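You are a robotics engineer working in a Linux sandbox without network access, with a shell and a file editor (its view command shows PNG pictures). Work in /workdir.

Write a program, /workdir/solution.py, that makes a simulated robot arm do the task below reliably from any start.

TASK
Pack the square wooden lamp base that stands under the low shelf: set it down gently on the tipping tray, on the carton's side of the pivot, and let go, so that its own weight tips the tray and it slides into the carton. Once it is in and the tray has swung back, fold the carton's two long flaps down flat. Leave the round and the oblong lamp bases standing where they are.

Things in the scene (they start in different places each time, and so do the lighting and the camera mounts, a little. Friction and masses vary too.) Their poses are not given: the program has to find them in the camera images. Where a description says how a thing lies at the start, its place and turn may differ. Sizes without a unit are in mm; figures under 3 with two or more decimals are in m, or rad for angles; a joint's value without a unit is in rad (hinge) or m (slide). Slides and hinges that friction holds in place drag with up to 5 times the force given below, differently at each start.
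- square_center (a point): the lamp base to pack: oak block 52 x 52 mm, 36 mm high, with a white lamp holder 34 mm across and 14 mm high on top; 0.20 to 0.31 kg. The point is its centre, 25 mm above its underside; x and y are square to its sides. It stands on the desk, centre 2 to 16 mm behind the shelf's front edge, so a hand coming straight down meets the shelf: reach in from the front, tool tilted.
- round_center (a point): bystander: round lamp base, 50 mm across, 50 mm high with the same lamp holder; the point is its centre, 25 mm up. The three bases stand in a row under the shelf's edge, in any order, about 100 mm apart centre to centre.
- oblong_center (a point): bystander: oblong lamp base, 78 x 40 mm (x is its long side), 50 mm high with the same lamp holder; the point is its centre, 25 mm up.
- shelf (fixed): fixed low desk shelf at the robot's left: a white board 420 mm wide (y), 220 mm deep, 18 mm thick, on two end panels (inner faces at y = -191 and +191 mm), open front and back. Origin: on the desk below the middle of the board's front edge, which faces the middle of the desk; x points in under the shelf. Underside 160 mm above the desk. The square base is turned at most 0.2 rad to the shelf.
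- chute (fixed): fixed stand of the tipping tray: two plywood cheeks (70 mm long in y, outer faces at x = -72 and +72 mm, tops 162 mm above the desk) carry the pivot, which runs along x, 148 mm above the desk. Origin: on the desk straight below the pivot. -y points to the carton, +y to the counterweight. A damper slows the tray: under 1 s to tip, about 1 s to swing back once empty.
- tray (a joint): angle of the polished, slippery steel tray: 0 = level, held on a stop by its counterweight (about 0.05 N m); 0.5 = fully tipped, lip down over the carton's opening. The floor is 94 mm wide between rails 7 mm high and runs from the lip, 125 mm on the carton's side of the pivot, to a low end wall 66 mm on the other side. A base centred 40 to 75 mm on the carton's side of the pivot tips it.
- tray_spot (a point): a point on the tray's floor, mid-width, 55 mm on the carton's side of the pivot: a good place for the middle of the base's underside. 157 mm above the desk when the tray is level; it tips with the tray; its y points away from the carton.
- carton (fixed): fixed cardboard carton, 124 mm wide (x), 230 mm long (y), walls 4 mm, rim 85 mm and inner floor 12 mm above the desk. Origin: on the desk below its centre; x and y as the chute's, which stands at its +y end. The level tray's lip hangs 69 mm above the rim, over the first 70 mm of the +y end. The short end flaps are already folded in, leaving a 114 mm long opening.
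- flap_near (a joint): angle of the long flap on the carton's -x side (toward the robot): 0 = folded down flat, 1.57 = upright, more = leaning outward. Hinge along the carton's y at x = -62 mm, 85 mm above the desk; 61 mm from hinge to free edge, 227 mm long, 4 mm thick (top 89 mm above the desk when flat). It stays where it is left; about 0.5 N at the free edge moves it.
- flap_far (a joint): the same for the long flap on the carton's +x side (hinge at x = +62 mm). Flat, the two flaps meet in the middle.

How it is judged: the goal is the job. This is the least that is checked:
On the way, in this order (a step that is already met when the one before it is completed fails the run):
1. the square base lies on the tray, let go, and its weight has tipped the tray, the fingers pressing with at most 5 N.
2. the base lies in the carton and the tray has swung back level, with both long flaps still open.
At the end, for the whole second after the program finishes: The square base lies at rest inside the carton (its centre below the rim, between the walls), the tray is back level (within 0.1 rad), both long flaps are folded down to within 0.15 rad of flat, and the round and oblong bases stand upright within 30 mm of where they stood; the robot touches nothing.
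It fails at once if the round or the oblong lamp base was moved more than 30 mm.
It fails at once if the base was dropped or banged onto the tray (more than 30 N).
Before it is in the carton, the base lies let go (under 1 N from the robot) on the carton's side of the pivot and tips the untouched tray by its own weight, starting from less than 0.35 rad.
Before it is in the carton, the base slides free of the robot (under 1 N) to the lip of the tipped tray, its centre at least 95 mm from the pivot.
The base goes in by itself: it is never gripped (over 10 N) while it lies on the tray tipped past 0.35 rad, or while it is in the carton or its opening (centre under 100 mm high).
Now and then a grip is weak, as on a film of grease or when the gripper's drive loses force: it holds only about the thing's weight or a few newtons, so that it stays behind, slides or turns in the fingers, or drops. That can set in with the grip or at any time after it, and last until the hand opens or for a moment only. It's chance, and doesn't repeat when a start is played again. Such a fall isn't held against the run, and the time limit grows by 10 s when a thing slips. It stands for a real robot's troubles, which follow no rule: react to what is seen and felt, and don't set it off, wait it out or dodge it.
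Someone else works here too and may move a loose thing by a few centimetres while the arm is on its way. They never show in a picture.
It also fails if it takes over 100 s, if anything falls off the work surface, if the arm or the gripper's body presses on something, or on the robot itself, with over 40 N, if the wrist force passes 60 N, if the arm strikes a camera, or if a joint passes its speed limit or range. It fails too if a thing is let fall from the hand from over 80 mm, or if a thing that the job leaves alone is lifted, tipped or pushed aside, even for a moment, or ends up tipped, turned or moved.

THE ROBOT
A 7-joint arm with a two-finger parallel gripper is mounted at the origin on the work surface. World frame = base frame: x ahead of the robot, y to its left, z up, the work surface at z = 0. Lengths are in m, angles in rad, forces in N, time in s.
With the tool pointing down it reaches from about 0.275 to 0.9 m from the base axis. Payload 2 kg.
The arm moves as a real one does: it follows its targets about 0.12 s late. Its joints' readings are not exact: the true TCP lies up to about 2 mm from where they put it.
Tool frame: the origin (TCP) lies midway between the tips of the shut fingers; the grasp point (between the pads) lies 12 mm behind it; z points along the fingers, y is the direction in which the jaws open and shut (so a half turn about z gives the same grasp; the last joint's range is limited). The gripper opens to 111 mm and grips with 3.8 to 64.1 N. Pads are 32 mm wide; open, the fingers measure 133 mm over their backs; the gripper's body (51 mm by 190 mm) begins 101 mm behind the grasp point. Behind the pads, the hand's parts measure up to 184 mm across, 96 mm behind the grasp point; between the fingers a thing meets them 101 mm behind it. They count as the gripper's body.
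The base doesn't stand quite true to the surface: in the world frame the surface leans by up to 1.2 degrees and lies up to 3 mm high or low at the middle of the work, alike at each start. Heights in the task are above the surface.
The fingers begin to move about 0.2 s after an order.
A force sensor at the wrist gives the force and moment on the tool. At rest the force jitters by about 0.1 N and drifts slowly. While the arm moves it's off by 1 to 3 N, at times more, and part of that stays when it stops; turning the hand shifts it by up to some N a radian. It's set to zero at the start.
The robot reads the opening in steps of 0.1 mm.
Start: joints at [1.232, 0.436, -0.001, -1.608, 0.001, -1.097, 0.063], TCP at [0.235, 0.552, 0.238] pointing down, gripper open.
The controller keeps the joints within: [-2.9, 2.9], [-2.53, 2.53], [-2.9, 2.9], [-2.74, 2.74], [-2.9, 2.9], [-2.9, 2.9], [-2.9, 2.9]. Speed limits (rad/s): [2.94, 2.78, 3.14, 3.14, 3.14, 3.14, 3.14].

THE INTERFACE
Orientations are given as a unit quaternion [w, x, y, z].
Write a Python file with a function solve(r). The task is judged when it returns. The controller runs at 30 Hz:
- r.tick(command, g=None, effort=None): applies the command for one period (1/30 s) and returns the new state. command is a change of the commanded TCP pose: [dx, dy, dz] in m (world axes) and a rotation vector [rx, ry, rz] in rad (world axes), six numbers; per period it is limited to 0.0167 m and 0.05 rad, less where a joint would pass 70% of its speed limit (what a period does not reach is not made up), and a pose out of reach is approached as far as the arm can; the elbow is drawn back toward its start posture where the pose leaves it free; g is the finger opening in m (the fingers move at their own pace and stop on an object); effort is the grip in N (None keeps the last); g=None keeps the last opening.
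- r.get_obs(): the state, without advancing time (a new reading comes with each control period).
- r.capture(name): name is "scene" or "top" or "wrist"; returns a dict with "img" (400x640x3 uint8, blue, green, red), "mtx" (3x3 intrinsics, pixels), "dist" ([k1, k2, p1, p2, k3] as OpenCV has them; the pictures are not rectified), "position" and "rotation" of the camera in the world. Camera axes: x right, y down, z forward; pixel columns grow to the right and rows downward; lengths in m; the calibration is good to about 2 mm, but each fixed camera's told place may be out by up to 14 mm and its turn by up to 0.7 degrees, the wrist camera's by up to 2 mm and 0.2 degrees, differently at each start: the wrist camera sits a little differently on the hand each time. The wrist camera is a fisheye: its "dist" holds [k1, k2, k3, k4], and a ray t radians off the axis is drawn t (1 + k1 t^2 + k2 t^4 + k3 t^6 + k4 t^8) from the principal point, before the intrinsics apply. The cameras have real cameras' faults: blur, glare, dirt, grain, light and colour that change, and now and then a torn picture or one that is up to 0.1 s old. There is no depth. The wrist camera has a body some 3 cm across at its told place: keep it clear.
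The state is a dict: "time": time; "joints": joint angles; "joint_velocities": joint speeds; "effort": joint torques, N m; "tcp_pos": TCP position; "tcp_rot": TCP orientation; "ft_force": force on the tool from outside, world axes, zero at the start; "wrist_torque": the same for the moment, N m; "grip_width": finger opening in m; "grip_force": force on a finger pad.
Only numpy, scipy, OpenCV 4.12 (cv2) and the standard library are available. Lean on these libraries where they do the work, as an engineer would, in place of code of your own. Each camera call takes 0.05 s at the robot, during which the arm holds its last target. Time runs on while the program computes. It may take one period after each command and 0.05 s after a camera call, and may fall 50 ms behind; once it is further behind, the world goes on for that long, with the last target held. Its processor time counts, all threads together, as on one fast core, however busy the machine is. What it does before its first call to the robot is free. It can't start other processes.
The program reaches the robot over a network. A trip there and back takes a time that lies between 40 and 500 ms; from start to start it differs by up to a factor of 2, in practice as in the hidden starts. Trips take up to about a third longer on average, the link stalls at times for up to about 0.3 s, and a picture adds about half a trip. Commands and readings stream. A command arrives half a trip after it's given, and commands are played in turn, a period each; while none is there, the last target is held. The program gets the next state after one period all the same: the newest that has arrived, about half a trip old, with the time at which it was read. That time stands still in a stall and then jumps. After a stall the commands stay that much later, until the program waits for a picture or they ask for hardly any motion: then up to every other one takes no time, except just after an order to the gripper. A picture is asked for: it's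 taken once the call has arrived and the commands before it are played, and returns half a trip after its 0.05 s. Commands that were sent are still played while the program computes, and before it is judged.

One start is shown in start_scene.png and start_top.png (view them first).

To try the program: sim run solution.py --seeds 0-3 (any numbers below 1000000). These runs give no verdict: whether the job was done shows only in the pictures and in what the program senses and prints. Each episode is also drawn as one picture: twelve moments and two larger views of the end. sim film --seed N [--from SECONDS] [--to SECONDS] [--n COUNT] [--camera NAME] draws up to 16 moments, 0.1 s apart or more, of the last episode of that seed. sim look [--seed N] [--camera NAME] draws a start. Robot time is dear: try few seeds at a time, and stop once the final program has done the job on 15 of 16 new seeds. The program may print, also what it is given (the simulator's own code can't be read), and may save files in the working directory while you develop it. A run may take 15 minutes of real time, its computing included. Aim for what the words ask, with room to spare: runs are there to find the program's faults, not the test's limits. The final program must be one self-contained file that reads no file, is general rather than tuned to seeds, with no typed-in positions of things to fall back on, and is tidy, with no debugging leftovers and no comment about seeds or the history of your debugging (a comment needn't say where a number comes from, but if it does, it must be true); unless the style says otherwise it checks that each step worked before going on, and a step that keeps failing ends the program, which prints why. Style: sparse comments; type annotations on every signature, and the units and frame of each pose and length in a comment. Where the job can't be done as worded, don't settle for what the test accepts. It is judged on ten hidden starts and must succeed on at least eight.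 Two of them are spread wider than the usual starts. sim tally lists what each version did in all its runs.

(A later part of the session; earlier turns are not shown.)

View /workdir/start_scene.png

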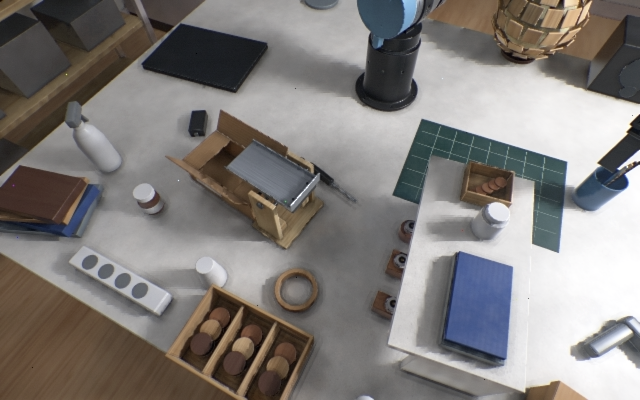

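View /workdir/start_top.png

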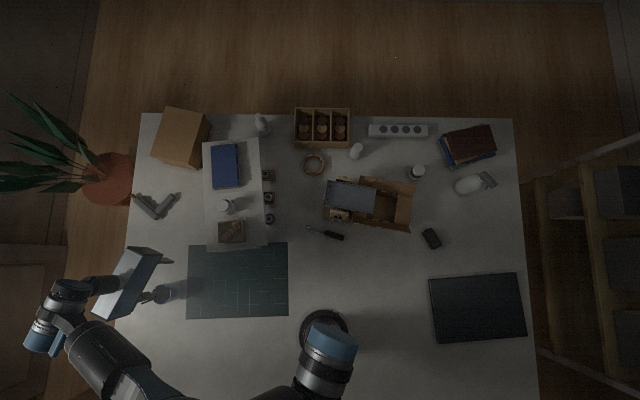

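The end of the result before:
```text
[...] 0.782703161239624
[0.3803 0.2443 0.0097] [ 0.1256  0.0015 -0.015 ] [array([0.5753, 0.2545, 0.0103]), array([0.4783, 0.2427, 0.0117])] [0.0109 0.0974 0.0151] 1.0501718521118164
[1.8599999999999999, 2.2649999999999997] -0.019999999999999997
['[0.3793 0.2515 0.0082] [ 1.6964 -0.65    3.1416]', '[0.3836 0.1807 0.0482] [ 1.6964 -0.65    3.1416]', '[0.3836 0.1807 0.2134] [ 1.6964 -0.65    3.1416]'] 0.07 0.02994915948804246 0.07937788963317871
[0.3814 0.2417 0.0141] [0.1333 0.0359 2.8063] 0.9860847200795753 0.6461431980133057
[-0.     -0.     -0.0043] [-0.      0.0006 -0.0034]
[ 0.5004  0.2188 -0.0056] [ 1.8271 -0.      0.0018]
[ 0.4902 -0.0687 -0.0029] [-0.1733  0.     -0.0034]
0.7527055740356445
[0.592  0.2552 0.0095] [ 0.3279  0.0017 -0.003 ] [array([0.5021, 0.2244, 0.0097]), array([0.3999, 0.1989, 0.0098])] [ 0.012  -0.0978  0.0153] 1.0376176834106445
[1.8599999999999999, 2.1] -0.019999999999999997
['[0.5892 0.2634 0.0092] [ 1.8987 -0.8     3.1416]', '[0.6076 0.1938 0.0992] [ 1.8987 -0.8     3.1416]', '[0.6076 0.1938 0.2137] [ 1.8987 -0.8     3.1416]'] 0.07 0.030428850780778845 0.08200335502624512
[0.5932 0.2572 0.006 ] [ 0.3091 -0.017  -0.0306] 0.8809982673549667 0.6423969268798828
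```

```bash
cd /workdir; sed -i 's/min(clearance, 0.03) +/min(clearance, 0.022) +/' solution.py; sim run dev/rec.py --seeds 0-1
```

```text
seed 0: ran (50.64 s, 1.67 s of it while the program computed)
  peaks (forces smoothed over 0.04 s; joint_speed as a share of its limit): {'wrist_N': 30.31, 'joint_speed': 0.4}
  printed:
    grasp [0.3822 0.2435 0.0135] 0.07660692648069853 1.0570750046865303 0.024285995171953373 0.078 [ 1.6474 -0.6     3.1416] (Pose(p=array([0.3826, 0.2437, 0.0116]), R=Rotation.from_matrix(array([[ 0.9969, -0.0789, -0.0003],
                                [ 0.0789,  0.9969,  0.0071],
                                [-0.0002, -0.0071,  1.    ]]))), 1.0470191003502873)
    held [-0.0054 -0.0004 -0.0048] [-0.0053  0.0008 -0.0095] [-0.1121  0.0121  0.0007] 0.8265442652152554 [ 0.0014 -0.0573  0.1897]
    spot [ 0.4894 -0.1185  0.1724]
    tray 0.010000000000000009 {-1: 1.8599999999999999, 1: 2.295} [1.845, 2.31]
    tray 0.010000000000000009 [1.1099999999999999, 0.15]
    {'desk': (array([-0.    , -0.    , -0.0035]), array([-0.0071, -0.0003,  0.    ])), 'shelf': (array([ 0.4778,  0.2394, -0.0055]), array([0.0009, 0.0009, 1.6318])), 'chute': (array([ 0.4988, -0.0728, -0.0019]), array([-0.0071, -0.0011, -0.2043]))}
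    data/r_217436355.pkl cpu 2.6
seed 1: ran (48.48 s, 1.69 s of it while the program computed)
  peaks (forces smoothed over 0.04 s; joint_speed as a share of its limit): {'wrist_N': 26.33, 'joint_speed': 0.4}
  printed:
    grasp [0.5023 0.2205 0.0115] 0.3339151019633079 1.0395998170638463 0.014409418842028744 0.078 [ 1.9047 -0.4     3.1416] (Pose(p=array([0.5037, 0.2192, 0.0095]), R=Rotation.from_matrix(array([[ 0.9535, -0.3015, -0.0027],
                                [ 0.3015,  0.9534,  0.0068],
                                [ 0.0006, -0.0073,  1.    ]]))), 0.5666067937727957)
    held [-0.0037 -0.0006 -0.004 ] [-0.004   0.0003 -0.0069] [-0.0802 -0.0671  0.0055] 1.05532736893044 [ 0.0012 -0.056   0.188 ]
    spot [ 0.5703 -0.0335  0.1707]
    tray 0.010000000000000009 {-1: 2.01, 1: 1.7699999999999998} [2.01, 1.785]
    tray 6.938893903907228e-18 [0.10499999999999998, 0.10499999999999998]
    {'desk': (array([-0.    , -0.    , -0.0042]), array([-0.0068, -0.0027,  0.    ])), 'shelf': (array([ 0.5   ,  0.2165, -0.0043]), array([0.    , 0.    , 1.9568])), 'chute': (array([ 0.5659,  0.0151, -0.0024]), array([-0.0069, -0.0025,  0.0854]))}
    data/r_217436615.pkl cpu 2.6
seed 0 drawn, picture: /workdir/pics/film_6_0.png
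seed 1 drawn, picture: /workdir/pics/film_6_1.png
2 run
```

```bash
cd /workdir; cat > dev/show.py <<'E'
from dbg import *
import matplotlib
E
python3 -c "import matplotlib" ; cat > dev/show.py <<'E'
from dbg import *
P,L,d=pickle.load(open(sys.argv[1],'rb'))
I=[]
for i,c in enumerate(P):
    im=cv2.resize(c['img'][20:270,200:440],None,fx=2,fy=2,interpolation=cv2.INTER_CUBIC)
    cv2.putText(im,f"{i} t={c['obs']['time']:.1f}",(5,20),0,0.6,(0,255,255),2);I.append(im)
if len(sys.argv)>2: I=[I[int(k)] for k in sys.argv[2].split(',')]
while len(I)%4: I.append(I[0]*0)
cv2.imwrite('a.png',np.vstack([np.hstack(I[i:i+4]) for i in range(0,len(I),4)]))
E
cat > dev/log.py <<'E'
from dbg import *
P,L,d=pickle.load(open(sys.argv[1],'rb'));a,b,k=map(float,sys.argv[2:5])
for c,g,o in L[::int(k)]:
    if a<=o['time']<=b: print(f"{o['time']:.2f}",o['tcp_pos'],o['ft_force'].round(1),o['wrist_torque'].round(2),round(o['grip_width'],4),round(o['grip_force'],1),g or '')
E
python3 dev/show.py data/r_217436355.pkl; python3 dev/log.py data/r_217436355.pkl 15 46 6
```

View /workdir/a.png

View /workdir/pics/film_6_0.png

```text
15.39 [0.3855 0.1799 0.0538] [-2.4 -0.7  2.1] [-0.52  0.03  0.05] 0.078 0.0 
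15.59 [0.3854 0.1799 0.0536] [-2.6 -0.7  2.1] [-0.52  0.04  0.05] 0.078 0.0 
15.84 [0.3857 0.1801 0.0537] [-2.6 -0.1  2.1] [-0.49  0.04  0.06] 0.078 0.0 
16.06 [0.387  0.1827 0.053 ] [-1.8 -0.8  2.8] [-0.54  0.05  0.05] 0.078 0.0 
16.25 [0.387  0.1882 0.0453] [-1.9 -2.   2.4] [-0.66  0.05  0.05] 0.078 0.0 
16.40 [0.3854 0.2015 0.0405] [-3.1 -1.1  2.9] [-0.58  0.04  0.06] 0.078 0.0 
16.68 [0.3837 0.2215 0.0295] [-3.  -0.4  2.7] [-0.6   0.05  0.05] 0.078 0.0 
16.84 [0.3831 0.2317 0.0232] [-1.6 -0.5  2.8] [-0.59  0.05  0.05] 0.078 0.0 
17.07 [0.3812 0.2466 0.0146] [-1.7 -0.6  3. ] [-0.56  0.04  0.04] 0.078 0.0 
17.78 [0.382  0.2507 0.0123] [-2.5 -0.8  2.2] [-0.61  0.04  0.06] 0.078 0.0 
18.04 [0.382  0.2507 0.0123] [-2.4 -0.7  2.2] [-0.61  0.04  0.06] 0.078 0.0 
18.19 [0.3821 0.2507 0.0124] [-2.5 -0.9  2.2] [-0.61  0.04  0.05] 0.078 0.0 
18.38 [0.3822 0.2506 0.0125] [-2.6 -0.7  2.3] [-0.59  0.06  0.09] 0.0519 40.0 
18.64 [0.3822 0.2508 0.0125] [-2.3 -2.4  7.1] [-0.33 -0.08  0.03] 0.0519 40.0 
18.82 [0.3821 0.2508 0.0125] [-2.  -1.9  6.8] [-0.26 -0.12  0.01] 0.0519 40.0 
19.05 [0.3805 0.2458 0.0142] [-2.5 -0.2 -0.3] [-0.86  0.02  0.06] 0.0519 40.0 
19.26 [0.3833 0.2256 0.0264] [-3.2 -0.7  0. ] [-0.89  0.01  0.04] 0.0519 40.0 
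19.40 [0.3849 0.2112 0.0351] [-2.2 -1.  -0.7] [-0.88  0.01  0.05] 0.0519 40.0 
19.65 [0.3856 0.1872 0.0505] [-2.1 -0.2 -0.3] [-0.98  0.01  0.05] 0.0519 40.0 
19.84 [0.3857 0.1792 0.083 ] [-3.3 -1.9 -1.5] [-0.96  0.02  0.05] 0.0519 40.0 
20.02 [0.3866 0.18   0.1271] [-2.4 -0.3 -0.7] [-0.88  0.01  0.04] 0.0519 40.0 
20.23 [0.3863 0.1801 0.1798] [-3.4 -0.6 -0. ] [-0.85  0.03  0.06] 0.0519 40.0 
20.46 [0.3933 0.1622 0.2156] [-3.2  1.4  1.6] [-0.64  0.08  0.07] 0.0519 40.0 
20.62 [0.4064 0.1225 0.2156] [-1.5 -1.4 -0.8] [-0.9   0.07  0.04] 0.0519 40.0 
20.79 [0.4199 0.0823 0.2143] [-2.2 -1.3  0.4] [-0.88  0.09  0.03] 0.0519 40.0 
21.06 [0.4417 0.0194 0.2144] [-1.8 -1.1  0.1] [-0.87  0.14  0.04] 0.0519 40.0 
21.22 [ 0.4545 -0.0181  0.2143] [ 0.1 -1.3  1. ] [-0.87  0.16  0.02] 0.0519 40.0 
21.46 [ 0.474  -0.0754  0.2141] [-1.7 -0.3  0.3] [-0.85  0.2   0.02] 0.0519 40.0 
21.57 [ 0.4825 -0.1021  0.2137] [-1.5 -0.   0.3] [-0.94  0.19 -0.02] 0.0519 40.0 
21.85 [ 0.4892 -0.118   0.2128] [-0.3 -0.3  1. ] [-0.84  0.22  0.01] 0.0519 40.0 
22.04 [ 0.4903 -0.1168  0.2081] [-1.1 -0.1  1.6] [-0.78  0.21  0.01] 0.0519 40.0 
22.15 [ 0.4899 -0.1175  0.1989] [-0.9 -0.2  0. ] [-0.83  0.22  0.02] 0.0519 40.0 
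23.23 [ 0.4897 -0.1182  0.1833] [-1.1 -0.2  0.3] [-0.85  0.23  0.02] 0.0519 40.0 
23.45 [ 0.4897 -0.1182  0.1832] [-1.  -0.4  0.4] [-0.84  0.23  0.02] 0.0519 40.0 
23.68 [ 0.4897 -0.1175  0.1827] [-1.5 -0.4  0.5] [-0.83  0.23  0.02] 0.0519 40.0 
23.80 [ 0.4897 -0.1177  0.1823] [-1.  -0.4  0.3] [-0.85  0.23  0.03] 0.0519 40.0 
24.06 [ 0.4897 -0.1182  0.1811] [-1.1 -0.3 -0.2] [-0.86  0.22  0.01] 0.0519 40.0 
24.06 [ 0.4897 -0.1182  0.1811] [-1.1 -0.3 -0.2] [-0.86  0.22  0.01] 0.0519 40.0 
24.47 [ 0.4897 -0.1182  0.1792] [-1.1 -0.6  0.5] [-0.85  0.23  0.02] 0.0519 40.0 
24.68 [ 0.4897 -0.1179  0.1786] [-1.2 -0.1  0.6] [-0.83  0.24  0.03] 0.0519 40.0 
24.84 [ 0.4897 -0.118   0.1777] [-0.9 -0.2  0.4] [-0.85  0.24  0.02] 0.0519 40.0 
25.05 [ 0.4897 -0.1182  0.1766] [-1.1 -0.4  0.3] [-0.85  0.23  0.02] 0.0519 40.0 
25.27 [ 0.4898 -0.1181  0.1755] [-1.2 -0.4  0.4] [-0.85  0.23  0.02] 0.0519 40.0 
25.47 [ 0.4897 -0.1181  0.174 ] [-1.  -0.6  1. ] [-0.79  0.19  0.01] 0.0519 40.0 
25.62 [ 0.4898 -0.1181  0.1732] [-1.6 -1.2  3.7] [-0.53  0.2   0.06] 0.0519 40.0 
25.78 [ 0.4898 -0.1182  0.1721] [-1.4 -1.1  4. ] [-0.57  0.19  0.03] 0.0519 40.0 
26.08 [ 0.4898 -0.1182  0.1703] [-1.1 -1.3  3.6] [-0.65  0.15 -0.01] 0.0519 40.0 
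26.26 [ 0.4897 -0.1181  0.1699] [-1.  -1.4  2.9] [-0.69  0.14 -0.02] 0.0519 40.0 
26.42 [ 0.4896 -0.118   0.1697] [-0.9 -1.5  2.7] [-0.7   0.12 -0.03] 0.0519 40.0 
26.67 [ 0.4895 -0.1179  0.1695] [-0.9 -0.9  2. ] [-0.74  0.12 -0.03] 0.0519 40.0 
26.87 [ 0.4896 -0.1178  0.17  ] [-1.3 -0.8  1.9] [-0.65  0.16  0.  ] 0.0519 40.0 
27.76 [ 0.4897 -0.118   0.1702] [-1.3 -0.1  1.9] [-0.55  0.23  0.06] 0.0519 40.0 
27.98 [ 0.4896 -0.1181  0.1701] [-1.5 -0.3  2. ] [-0.55  0.23  0.07] 0.0519 40.0 
28.11 [ 0.4897 -0.118   0.1701] [-1.6 -0.4  2.2] [-0.53  0.27  0.1 ] 0.0519 40.0 
28.38 [ 0.4899 -0.1181  0.1702] [-0.9 -0.4  2.6] [-0.57  0.17  0.03] 0.0695 0.0 
28.42 [ 0.4898 -0.1181  0.1702] [-1.2 -0.3  2.7] [-0.56  0.18  0.02] 0.0699 0.0 
28.73 [ 0.4897 -0.1181  0.1701] [-0.9 -0.3  2.5] [-0.56  0.17  0.01] 0.07 0.0 
28.98 [ 0.4897 -0.1181  0.1701] [-0.9 -0.1  2.5] [-0.56  0.17  0.02] 0.07 0.0 
29.16 [ 0.4897 -0.118   0.1701] [-0.8 -0.5  2.6] [-0.57  0.17  0.02] 0.07 0.0 
29.37 [ 0.4897 -0.118   0.1702] [-1.  -0.4  2.5] [-0.56  0.17  0.02] 0.07 0.0 
29.57 [ 0.4897 -0.1181  0.1703] [-1.2 -0.3  2.3] [-0.57  0.18  0.02] 0.07 0.0 
29.73 [ 0.4881 -0.117   0.1809] [-1.9  0.2  0.2] [-0.64  0.2   0.03] 0.07 0.0 
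29.93 [ 0.4905 -0.118   0.2253] [-0.7  0.6  3.9] [-0.47  0.16  0.03] 0.07 0.0 
30.15 [ 0.4899 -0.1185  0.2341] [-1.3 -0.3  2.9] [-0.55  0.17  0.02] 0.07 0.0 
30.35 [ 0.4895 -0.118   0.2322] [-0.8 -0.2  2.3] [-0.56  0.16  0.02] 0.07 0.0 
30.57 [ 0.4895 -0.1178  0.2322] [-0.9 -0.4  2.6] [-0.57  0.16  0.02] 0.07 0.0 
30.76 [ 0.4895 -0.1179  0.2325] [-1.1 -0.1  2.8] [-0.56  0.17  0.02] 0.07 0.0 
30.98 [ 0.4894 -0.1186  0.2329] [-1.3  0.2  2.8] [-0.53  0.18  0.03] 0.07 0.0 
31.15 [ 0.4904 -0.1385  0.2327] [-1.6  1.   1.9] [-0.46  0.17  0.04] 0.07 0.0 
31.32 [ 0.496  -0.1858  0.2325] [-0.7 -0.4  2.5] [-0.4   0.14  0.01] 0.07 0.0 
31.52 [ 0.5017 -0.2408  0.2309] [-2.1  0.3  3. ] [-0.26  0.11  0.01] 0.07 0.0 
31.77 [ 0.5089 -0.3125  0.2287] [-0.5  1.7  0.5] [-0.11  0.06  0.  ] 0.07 0.0 
32.62 [ 0.5127 -0.3495  0.2258] [-1.   0.2 -0.1] [ 0.01  0.04 -0.  ] 0.07 0.0 
32.83 [ 0.5127 -0.3495  0.2258] [-1.1  0.2  0.1] [0.01 0.04 0.  ] 0.07 0.0 
33.03 [ 0.5124 -0.3492  0.2258] [-0.6 -0.   0.2] [-0.01 -0.01  0.01] 0.07 0.0 
33.23 [ 0.4918 -0.3402  0.2234] [ 1.4 -0.1 -0.3] [-0.05 -0.09 -0.  ] 0.07 0.0 
33.39 [ 0.4514 -0.3229  0.2246] [-2.7  0.7  0.6] [0.01 0.06 0.  ] 0.07 0.0 
33.63 [ 0.398  -0.2991  0.2261] [-0.8  0.8 -0.3] [0.07 0.14 0.  ] 0.07 0.0 
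34.33 [ 0.3818 -0.2916  0.2244] [-0.8  0.3 -0.2] [0.   0.03 0.  ] 0.07 0.0 
34.39 [ 0.3819 -0.2916  0.2246] [-1.   0.1 -0.1] [0.01 0.03 0.  ] 0.07 0.0 
34.71 [ 0.3818 -0.2915  0.2253] [-1.   0.2  0.4] [0.02 0.04 0.  ] 0.0689 0.0 
34.91 [ 0.3797 -0.2868  0.2204] [-1.  -0.4  1.1] [-0.11 -0.03  0.  ] 0.0196 0.0 
35.14 [ 0.3614 -0.2476  0.1878] [-0.1 -0.9  0.1] [0.11 0.09 0.  ] 0.0004 0.0 
35.31 [ 0.3569 -0.2343  0.1671] [-2.1  0.9  1.6] [0.08 0.06 0.  ] 0.0004 0.0 
35.48 [ 0.3571 -0.2347  0.1462] [-1.5 -0.6  0.4] [0.01 0.04 0.01] 0.0004 0.0 
35.75 [ 0.3558 -0.2355  0.1291] [-1.1  0.3 -0.2] [0.01 0.03 0.01] 0.0004 0.0 
35.94 [ 0.3577 -0.2367  0.1299] [-1.5  0.5  0.4] [0.03 0.08 0.  ] 0.0004 0.0 
36.13 [ 0.3683 -0.2395  0.1307] [-3.4 -0.   1.8] [0.02 0.41 0.01] 0.0004 0.9 
36.28 [ 0.3775 -0.2405  0.131 ] [-2.4  0.   0.7] [0.01 0.28 0.01] 0.0004 0.6 
36.49 [ 0.3909 -0.2429  0.1319] [-1.8  0.1  0.8] [0.07 0.2  0.01] 0.0004 0.4 
36.73 [ 0.4055 -0.246   0.1288] [-1.8  0.6  1. ] [0.07 0.18 0.01] 0.0004 0.5 
36.94 [ 0.4163 -0.2483  0.1224] [-0.9  0.7  1.7] [0.08 0.08 0.  ] 0.0004 0.6 
37.15 [ 0.4256 -0.2505  0.1133] [-1.1  0.5  1.9] [ 0.07 -0.05 -0.  ] 0.0004 0.6 
37.24 [ 0.4287 -0.2513  0.1086] [-0.9 -0.1  1.8] [ 0.02 -0.12  0.01] 0.0004 0.6 
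37.54 [ 0.4336 -0.2522  0.0946] [-0.1 -0.5  0.5] [-0.08 -0.16  0.01] 0.0004 0.4 
37.72 [ 0.4341 -0.2518  0.0941] [-1.7 -0.5  0.7] [-0.11  0.18 -0.01] 0.0004 0.3 
37.90 [ 0.4348 -0.2518  0.0938] [-1.8  0.6  1.3] [0.15 0.16 0.01] 0.0004 0.3 
38.12 [ 0.4352 -0.2522  0.0917] [-1.   0.9  0.7] [0.19 0.   0.01] 0.0004 0.4 
38.33 [ 0.4353 -0.2525  0.0901] [0. 1. 1.] [ 0.18 -0.06  0.  ] 0.0004 0.4 
38.55 [ 0.4354 -0.2526  0.0892] [-1.5  3.9 21.3] [0.8  0.23 0.01] 0.0004 10.6 
38.74 [ 0.4354 -0.2527  0.0891] [-3.3  5.7 29.6] [ 1.23  0.64 -0.  ] 0.0004 14.8 
38.94 [ 0.4353 -0.2526  0.089 ] [-3.   5.6 29.1] [1.2  0.63 0.01] 0.0004 14.6 
39.13 [ 0.4354 -0.2526  0.0891] [-3.2  5.7 29.4] [1.21 0.66 0.01] 0.0004 14.7 
39.29 [ 0.4353 -0.2526  0.089 ] [-3.3  5.6 29.4] [1.23 0.66 0.01] 0.0004 14.7 
39.48 [ 0.4354 -0.2526  0.0891] [-3.4  5.8 29.6] [1.23 0.67 0.  ] 0.0004 14.8 
39.75 [ 0.4353 -0.2525  0.0898] [-0.  -0.5 -0.8] [-0.03 -0.04  0.01] 0.0004 0.0 
39.90 [ 0.4318 -0.2506  0.108 ] [-0.4  0.4 -0.9] [0.02 0.07 0.  ] 0.0004 0.0 
40.13 [ 0.436  -0.2521  0.167 ] [-1.3  0.6  1.7] [ 0.01  0.03 -0.  ] 0.0004 0.0 
40.32 [ 0.4351 -0.2518  0.174 ] [-1.5  0.7 -0.3] [0.04 0.09 0.01] 0.0004 0.0 
40.54 [ 0.4611 -0.258   0.1733] [-1.1  0.3  0.6] [0.03 0.12 0.  ] 0.0004 0.0 
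40.69 [ 0.5035 -0.2662  0.1703] [-0.3 -1.4  0.3] [0.02 0.05 0.  ] 0.0004 0.0 
40.95 [ 0.5729 -0.28    0.1628] [ 0.7 -0.8  0.2] [-0.01 -0.1   0.  ] 0.0004 0.0 
41.15 [ 0.5866 -0.283   0.1448] [-1.3  0.3  0. ] [0. 0. 0.] 0.0004 0.0 
41.33 [ 0.5865 -0.2839  0.1291] [-0.4  0.6 -0. ] [0.01 0.03 0.  ] 0.0004 0.0 
41.52 [ 0.5866 -0.2837  0.1177] [-1.2  0.2 -0.5] [ 0.02  0.03 -0.  ] 0.0004 0.0 
41.73 [ 0.5864 -0.2837  0.1166] [-0.7  0.3  0.1] [0.01 0.01 0.  ] 0.0004 0.0 
41.89 [ 0.5801 -0.2816  0.1161] [-1.2  0.3 -0.3] [0.03 0.01 0.  ] 0.0004 0.0 
42.15 [ 0.5637 -0.2788  0.1255] [ 0.   0.2 -0.3] [ 0.01 -0.07  0.  ] 0.0004 0.2 
42.32 [ 0.5522 -0.2765  0.1302] [-0.1 -0.5  0.6] [-0.02 -0.09  0.01] 0.0004 0.3 
42.53 [ 0.5366 -0.2734  0.1323] [-1.1 -0.4  0.5] [-0.06 -0.1   0.02] 0.0004 0.4 
42.74 [ 0.5218 -0.2702  0.1305] [ 0.2 -0.4 -0.1] [-0.07 -0.15  0.01] 0.0004 0.3 
42.94 [ 0.5077 -0.2673  0.1248] [-0.7  0.4 -0.3] [-0.03 -0.13  0.02] 0.0004 0.3 
43.07 [ 0.5002 -0.2658  0.1188] [-0.   0.4  0.7] [-0.03 -0.12  0.01] 0.0004 0.3 
43.33 [ 0.4897 -0.2638  0.1032] [-0.3  0.   0.9] [-0.02 -0.09  0.  ] 0.0004 0.3 
43.51 [ 0.4862 -0.2629  0.0944] [-0.8  0.5 -0. ] [-0.   -0.02  0.01] 0.0004 0.2 
43.72 [ 0.4865 -0.2634  0.0941] [-1.3  0.2  0.1] [ 0.02  0.05 -0.  ] 0.0004 0.0 
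43.84 [ 0.4865 -0.2635  0.0939] [-1.4  0.6  0.4] [0.08 0.07 0.  ] 0.0004 0.2 
44.13 [ 0.4862 -0.2635  0.0915] [-1.   0.2  0.1] [-0.01  0.04 -0.  ] 0.0004 0.2 
44.33 [ 0.4862 -0.2633  0.0906] [-1.7 -0.1  0.1] [-0.06  0.08 -0.  ] 0.0004 0.2 
44.51 [ 0.4862 -0.2633  0.0896] [-1.8  1.9 12.2] [0.29 0.18 0.  ] 0.0004 6.2 
44.71 [ 0.4861 -0.2633  0.0894] [-4.2  3.6 22.4] [0.73 0.66 0.01] 0.0004 11.3 
44.91 [ 0.4862 -0.2633  0.0894] [-4.5  4.1 24.6] [0.83 0.76 0.02] 0.0004 12.4 
45.15 [ 0.4862 -0.2633  0.0894] [-4.6  4.  23.8] [0.8  0.75 0.01] 0.0004 12.0 
45.33 [ 0.4861 -0.2634  0.0894] [-4.5  3.9 23.4] [0.78 0.74 0.01] 0.0004 11.8 
45.55 [ 0.4862 -0.2633  0.0893] [-4.3  3.9 24.9] [0.8  0.69 0.01] 0.0004 12.6 
45.75 [ 0.4861 -0.2633  0.0897] [-1.1  1.3  8.8] [ 0.15 -0.02 -0.  ] 0.0004 4.7 
45.93 [ 0.4838 -0.2615  0.108 ] [-1.5  0.3 -1.9] [-0.  0.  0.] 0.0004 0.0 
Traceback (most recent call last):
  File "<string>", line 1, in <module>
    import matplotlib
ModuleNotFoundError: No module named 'matplotlib'
```

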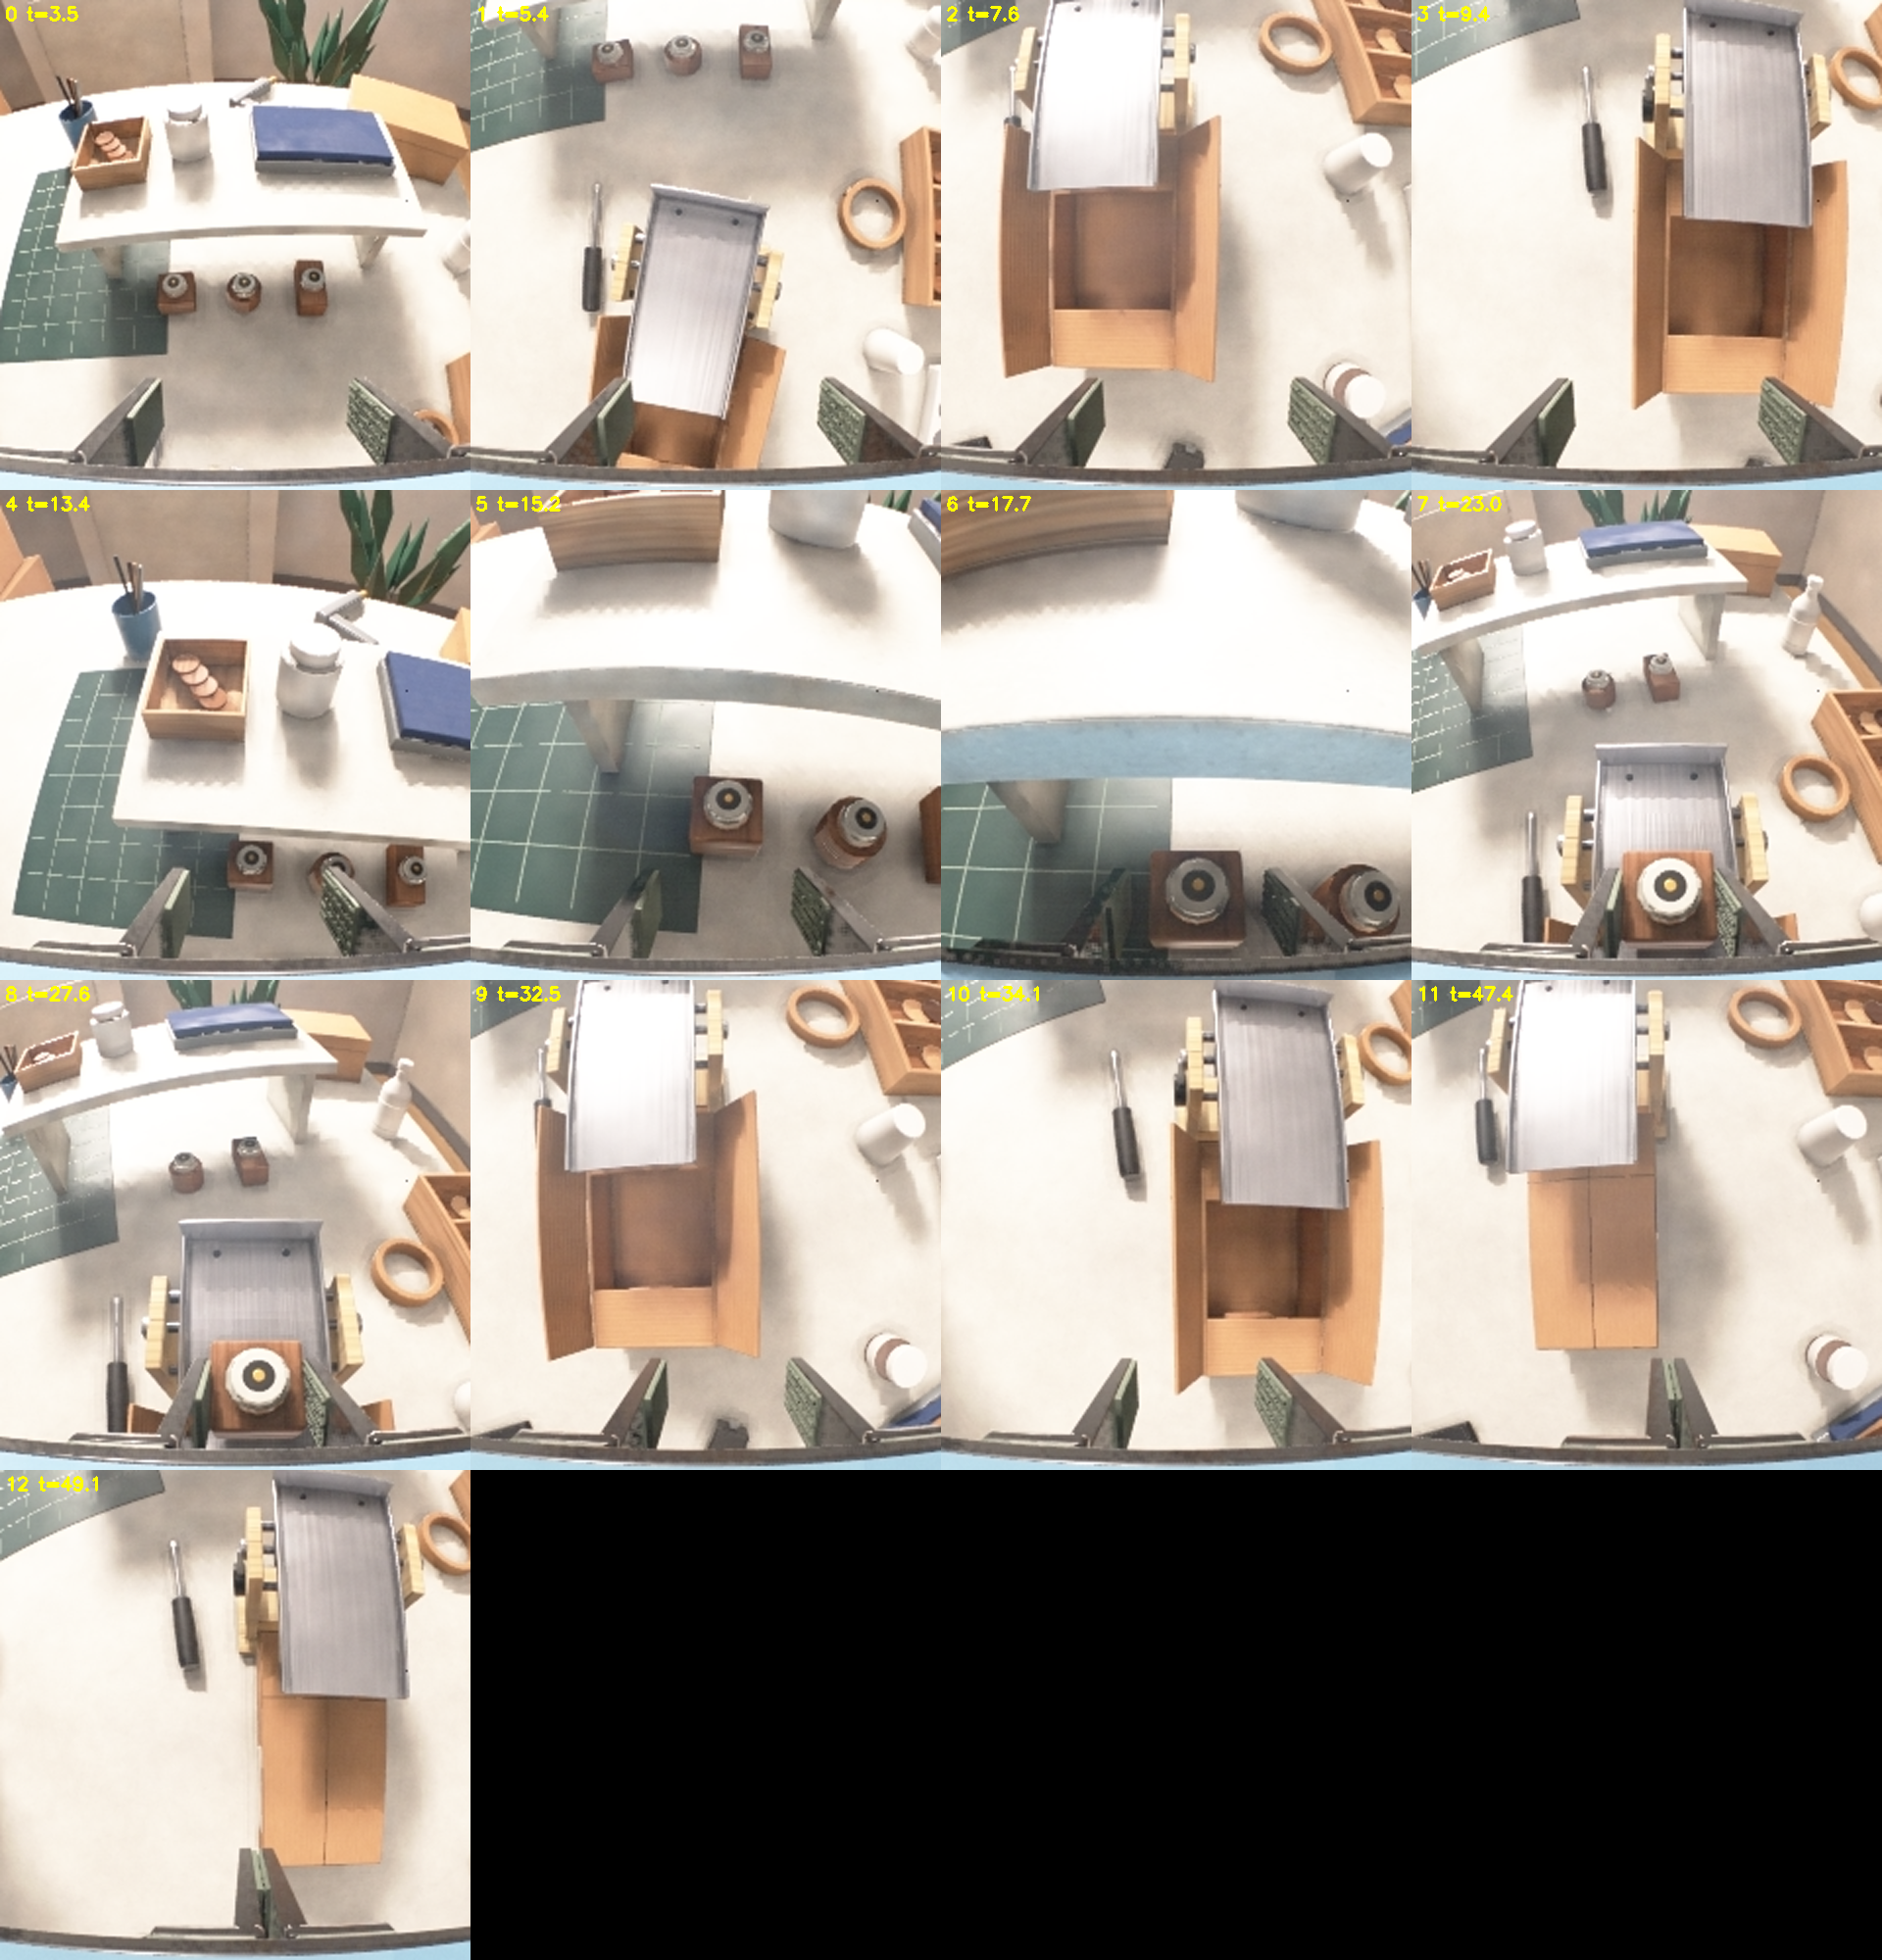

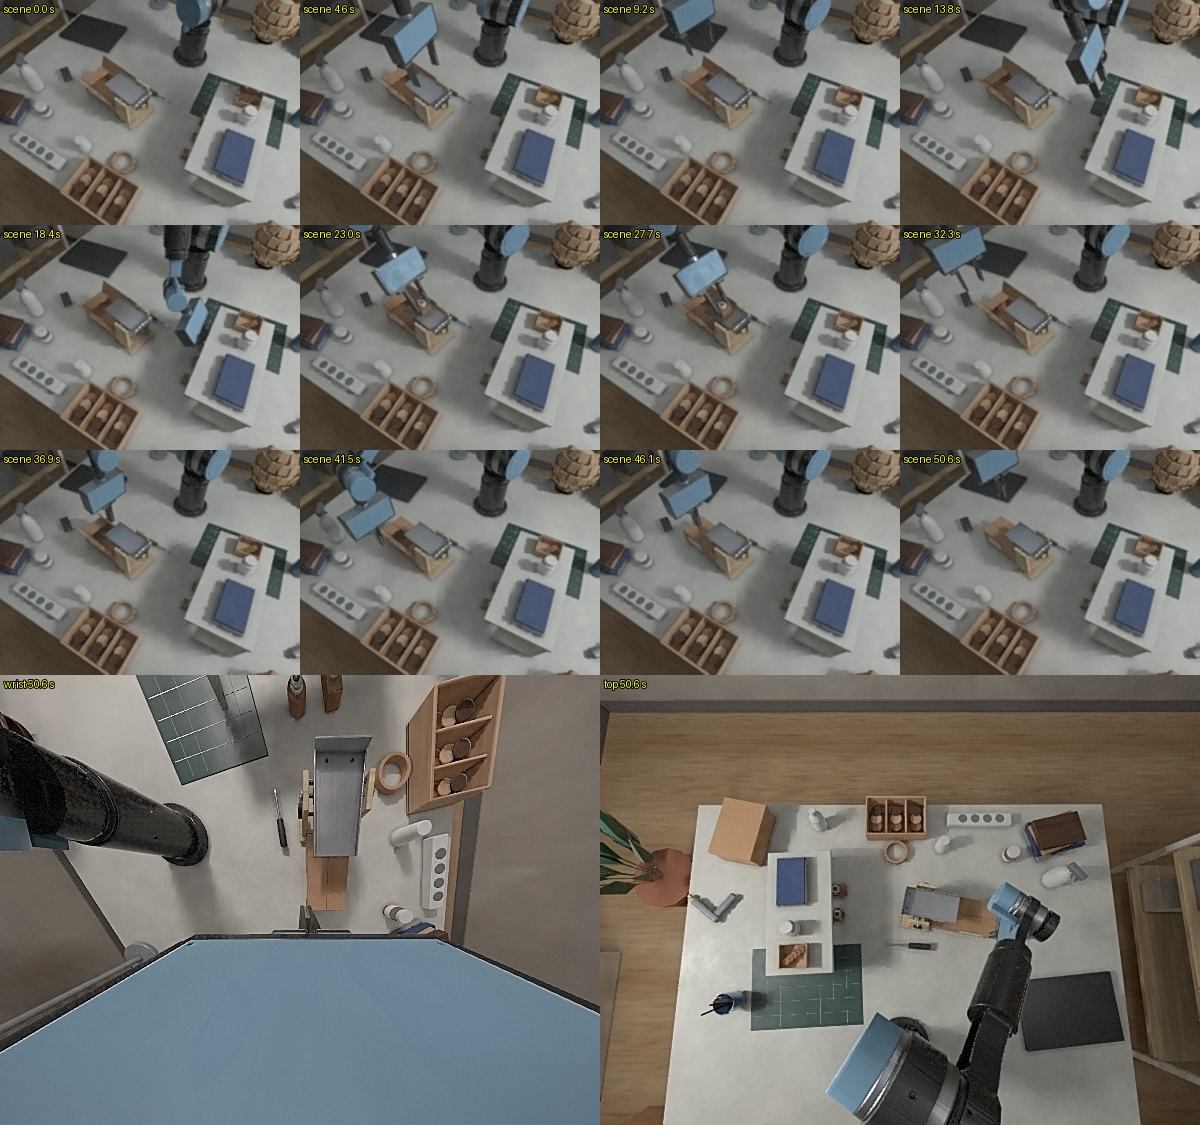

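```bash
cd /workdir; cat > dev/t3.py <<'E'
from dbg import *
sys.path.insert(0,'/workdir')
import solution as V
rows=[]
for f,bp in (('data/r_217436355.pkl',(0.3822,0.2435,0.0125,0.077)),('data/r_217436615.pkl',(0.5023,0.2205,0.0115,0.334))):
    P,L,d=pickle.load(open(f,'rb'));W=[mk(V,c) for c in P]
    ch=V.Pose(d['chute'][0],Rot.from_rotvec(d['chute'][1]))
    b=V.placed(*bp)
    for ids in ([0,1],[4,5],[0,1,4,5],[0,1,4,5,6]):
        p,s=V.refine([W[i] for i in ids],V.SQUARE,b,(.005,.005,.008,0,0,.1),50);print(ids,ps(p),s)
    held=W[6].tcp.inv()*p
    rows.append(np.hstack([draw(V,W[5],[(V.SQUARE,p)],(290,150,80,80),6),draw(V,W[6],[(V.SQUARE,p)],(290,180,80,80),6),draw(V,W[7],[],(290,180,80,80),6),draw(V,W[7],[(V.SQUARE,W[7].tcp*held)],(290,180,80,80),6)]))
    vs=[W[i] for i in (0,1,4,5)]
    print('r\\z',np.arange(.036,.053,.002))
    for r in np.arange(.003,.019,.001):
        print(round(r,3),np.array([V.agreement(vs,V.ring(r,z-.018,1,24),p.p[None],p.R.as_matrix()[None])[0] for z in np.arange(.036,.053,.002)]).round(2))
    for ids in ([9,10],[11,12]):
      for side in (-1,1):
        A=np.arange(-.05,2.5,.05)
        for i in ids:
          for nm,m in (('free',V.FLAP[:38]),('end',V.FLAP[38:])):
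            ps_=[V.flap_pose(ch,side,a) for a in A]
            sc=V.agreement([W[i]],m*(-side,1,1),np.array([q.p for q in ps_]),np.array([q.R.as_matrix() for q in ps_]))
            print(i,f'{side:2d}',f'{nm:4s}',''.join(str(int(np.clip(x*5,0,9))) if x>.2 else '.' for x in sc))
cv2.imwrite('a.png',np.vstack(rows))
E
python3 dev/t3.py
```

View /workdir/a.png

```text
[0, 1] [0.3822 0.2394 0.018 ] [0.1413 0.     0.    ] 0.9262230221808042
[4, 5] [0.3826 0.2458 0.0067] [0.0828 0.     0.    ] 1.1159317010516918
[0, 1, 4, 5] [0.3817 0.2442 0.0111] [0.1049 0.     0.    ] 0.9465297992810412
[0, 1, 4, 5, 6] [0.3822 0.2438 0.0117] [0.0894 0.     0.    ] 0.9497625723096444
r\z [0.036 0.038 0.04  0.042 0.044 0.046 0.048 0.05  0.052]
0.003 [0.14 0.19 0.23 0.21 0.18 0.15 0.19 0.34 0.52]
0.004 [0.13 0.17 0.21 0.26 0.28 0.29 0.33 0.46 0.57]
0.005 [0.14 0.15 0.2  0.27 0.37 0.45 0.54 0.58 0.59]
0.006 [0.14 0.15 0.18 0.28 0.41 0.59 0.71 0.75 0.74]
0.007 [0.13 0.14 0.18 0.26 0.44 0.63 0.82 0.92 0.98]
0.008 [0.14 0.15 0.18 0.29 0.44 0.62 0.81 1.   1.09]
0.009 [0.16 0.16 0.22 0.31 0.42 0.56 0.72 0.88 0.94]
0.01 [0.19 0.22 0.28 0.34 0.42 0.5  0.6  0.66 0.69]
0.011 [0.27 0.3  0.35 0.39 0.42 0.46 0.47 0.47 0.47]
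0.012 [0.4  0.4  0.4  0.42 0.44 0.42 0.41 0.4  0.41]
0.013 [0.52 0.52 0.5  0.48 0.46 0.46 0.44 0.44 0.47]
0.014 [0.67 0.65 0.63 0.59 0.56 0.55 0.56 0.56 0.55]
0.015 [0.82 0.81 0.76 0.73 0.71 0.72 0.72 0.69 0.61]
0.016 [0.92 0.93 0.93 0.9  0.89 0.89 0.84 0.75 0.63]
0.017 [0.87 0.96 1.02 1.04 1.03 0.96 0.85 0.72 0.61]
0.018 [0.74 0.86 0.97 1.02 1.01 0.91 0.77 0.68 0.6 ]
9 -1 free ............12211121..345............48631.........
9 -1 end  777776655433222111............123345678765443222111
10 -1 free ..............................442....1762..........
10 -1 end  666555433222111...........111......134521..........
9  1 free ................................1331232.....1467531
9  1 end  776655555444333222221111111.............11234456655
10  1 free ..............11.211...13232.112231........12456778
10  1 end  .........................................1112234556
11 -1 free 111...112232221.......2651.........................
11 -1 end  666666554433222111.................................
12 -1 free 11.111....111112112221........14531.1..............
12 -1 end  55443211...........................................
11  1 free 332222233442441.................374.111.........111
11  1 end  77766654433221111..................................
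12  1 free 111242231...............1651.11222333332221111111..
12  1 end  77665433222111.....................................
[0, 1] [0.5004 0.2205 0.0129] [0.3065 0.     0.    ] 0.80354658530207
[4, 5] [0.5021 0.2216 0.0077] [0.3351 0.     0.    ] 1.0510253091875514
[0, 1, 4, 5] [0.5016 0.2208 0.0124] [0.3127 0.     0.    ] 0.8854858251360533
[0, 1, 4, 5, 6] [0.5018 0.2205 0.0128] [0.3135 0.     0.    ] 0.8239326305798927
r\z [0.036 0.038 0.04  0.042 0.044 0.046 0.048 0.05  0.052]
0.003 [0.18 0.17 0.18 0.24 0.3  0.32 0.33 0.35 0.36]
0.004 [0.24 0.27 0.3  0.36 0.41 0.46 0.48 0.51 0.53]
0.005 [0.33 0.37 0.42 0.47 0.53 0.59 0.65 0.69 0.71]
0.006 [0.38 0.42 0.49 0.56 0.66 0.77 0.9  0.96 0.93]
0.007 [0.39 0.44 0.51 0.63 0.78 0.95 1.11 1.19 1.14]
0.008 [0.39 0.43 0.51 0.64 0.8  1.   1.15 1.22 1.19]
0.009 [0.4  0.44 0.5  0.6  0.74 0.89 0.99 1.04 1.  ]
0.01 [0.46 0.48 0.52 0.57 0.63 0.68 0.72 0.73 0.72]
0.011 [0.55 0.56 0.57 0.57 0.58 0.56 0.53 0.53 0.57]
0.012 [0.63 0.63 0.62 0.62 0.6  0.57 0.54 0.54 0.58]
0.013 [0.7  0.7  0.71 0.72 0.69 0.68 0.67 0.68 0.68]
0.014 [0.78 0.81 0.83 0.83 0.84 0.84 0.84 0.83 0.8 ]
0.015 [0.9  0.95 0.98 0.98 0.98 0.99 0.98 0.93 0.85]
0.016 [0.99 1.05 1.09 1.1  1.1  1.08 1.02 0.92 0.82]
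0.017 [1.02 1.09 1.14 1.16 1.13 1.07 0.97 0.86 0.76]
0.018 [0.97 1.03 1.07 1.07 1.03 0.96 0.87 0.79 0.75]
9 -1 free ..............12..2231..332...........125776321....
9 -1 end  5556666666665544433221........123455667765543322211
10 -1 free ...............................325.....15751.......
10 -1 end  67777655443332221111111.............1346643211.....
9  1 free ..............................133...574............
9  1 end  56667777776655443322221111........1476421..........
10  1 free ............11.1222...11231........167421..........
10  1 end  ............11111..............11234677765433222111
11 -1 free ..242...1.11..111.......474...........1112322211111
11 -1 end  556666676665554433322211...........111111..........
12 -1 free 5543323344421.....1..211..1....14631.21............
12 -1 end  455543211.......................................112
11  1 free 6543334654211....1.1.1...1....1661.................
11  1 end  55667777765543322111...............................
12  1 free 2246511....1...........373......11.................
12  1 end  78887765443322211111...............................
```

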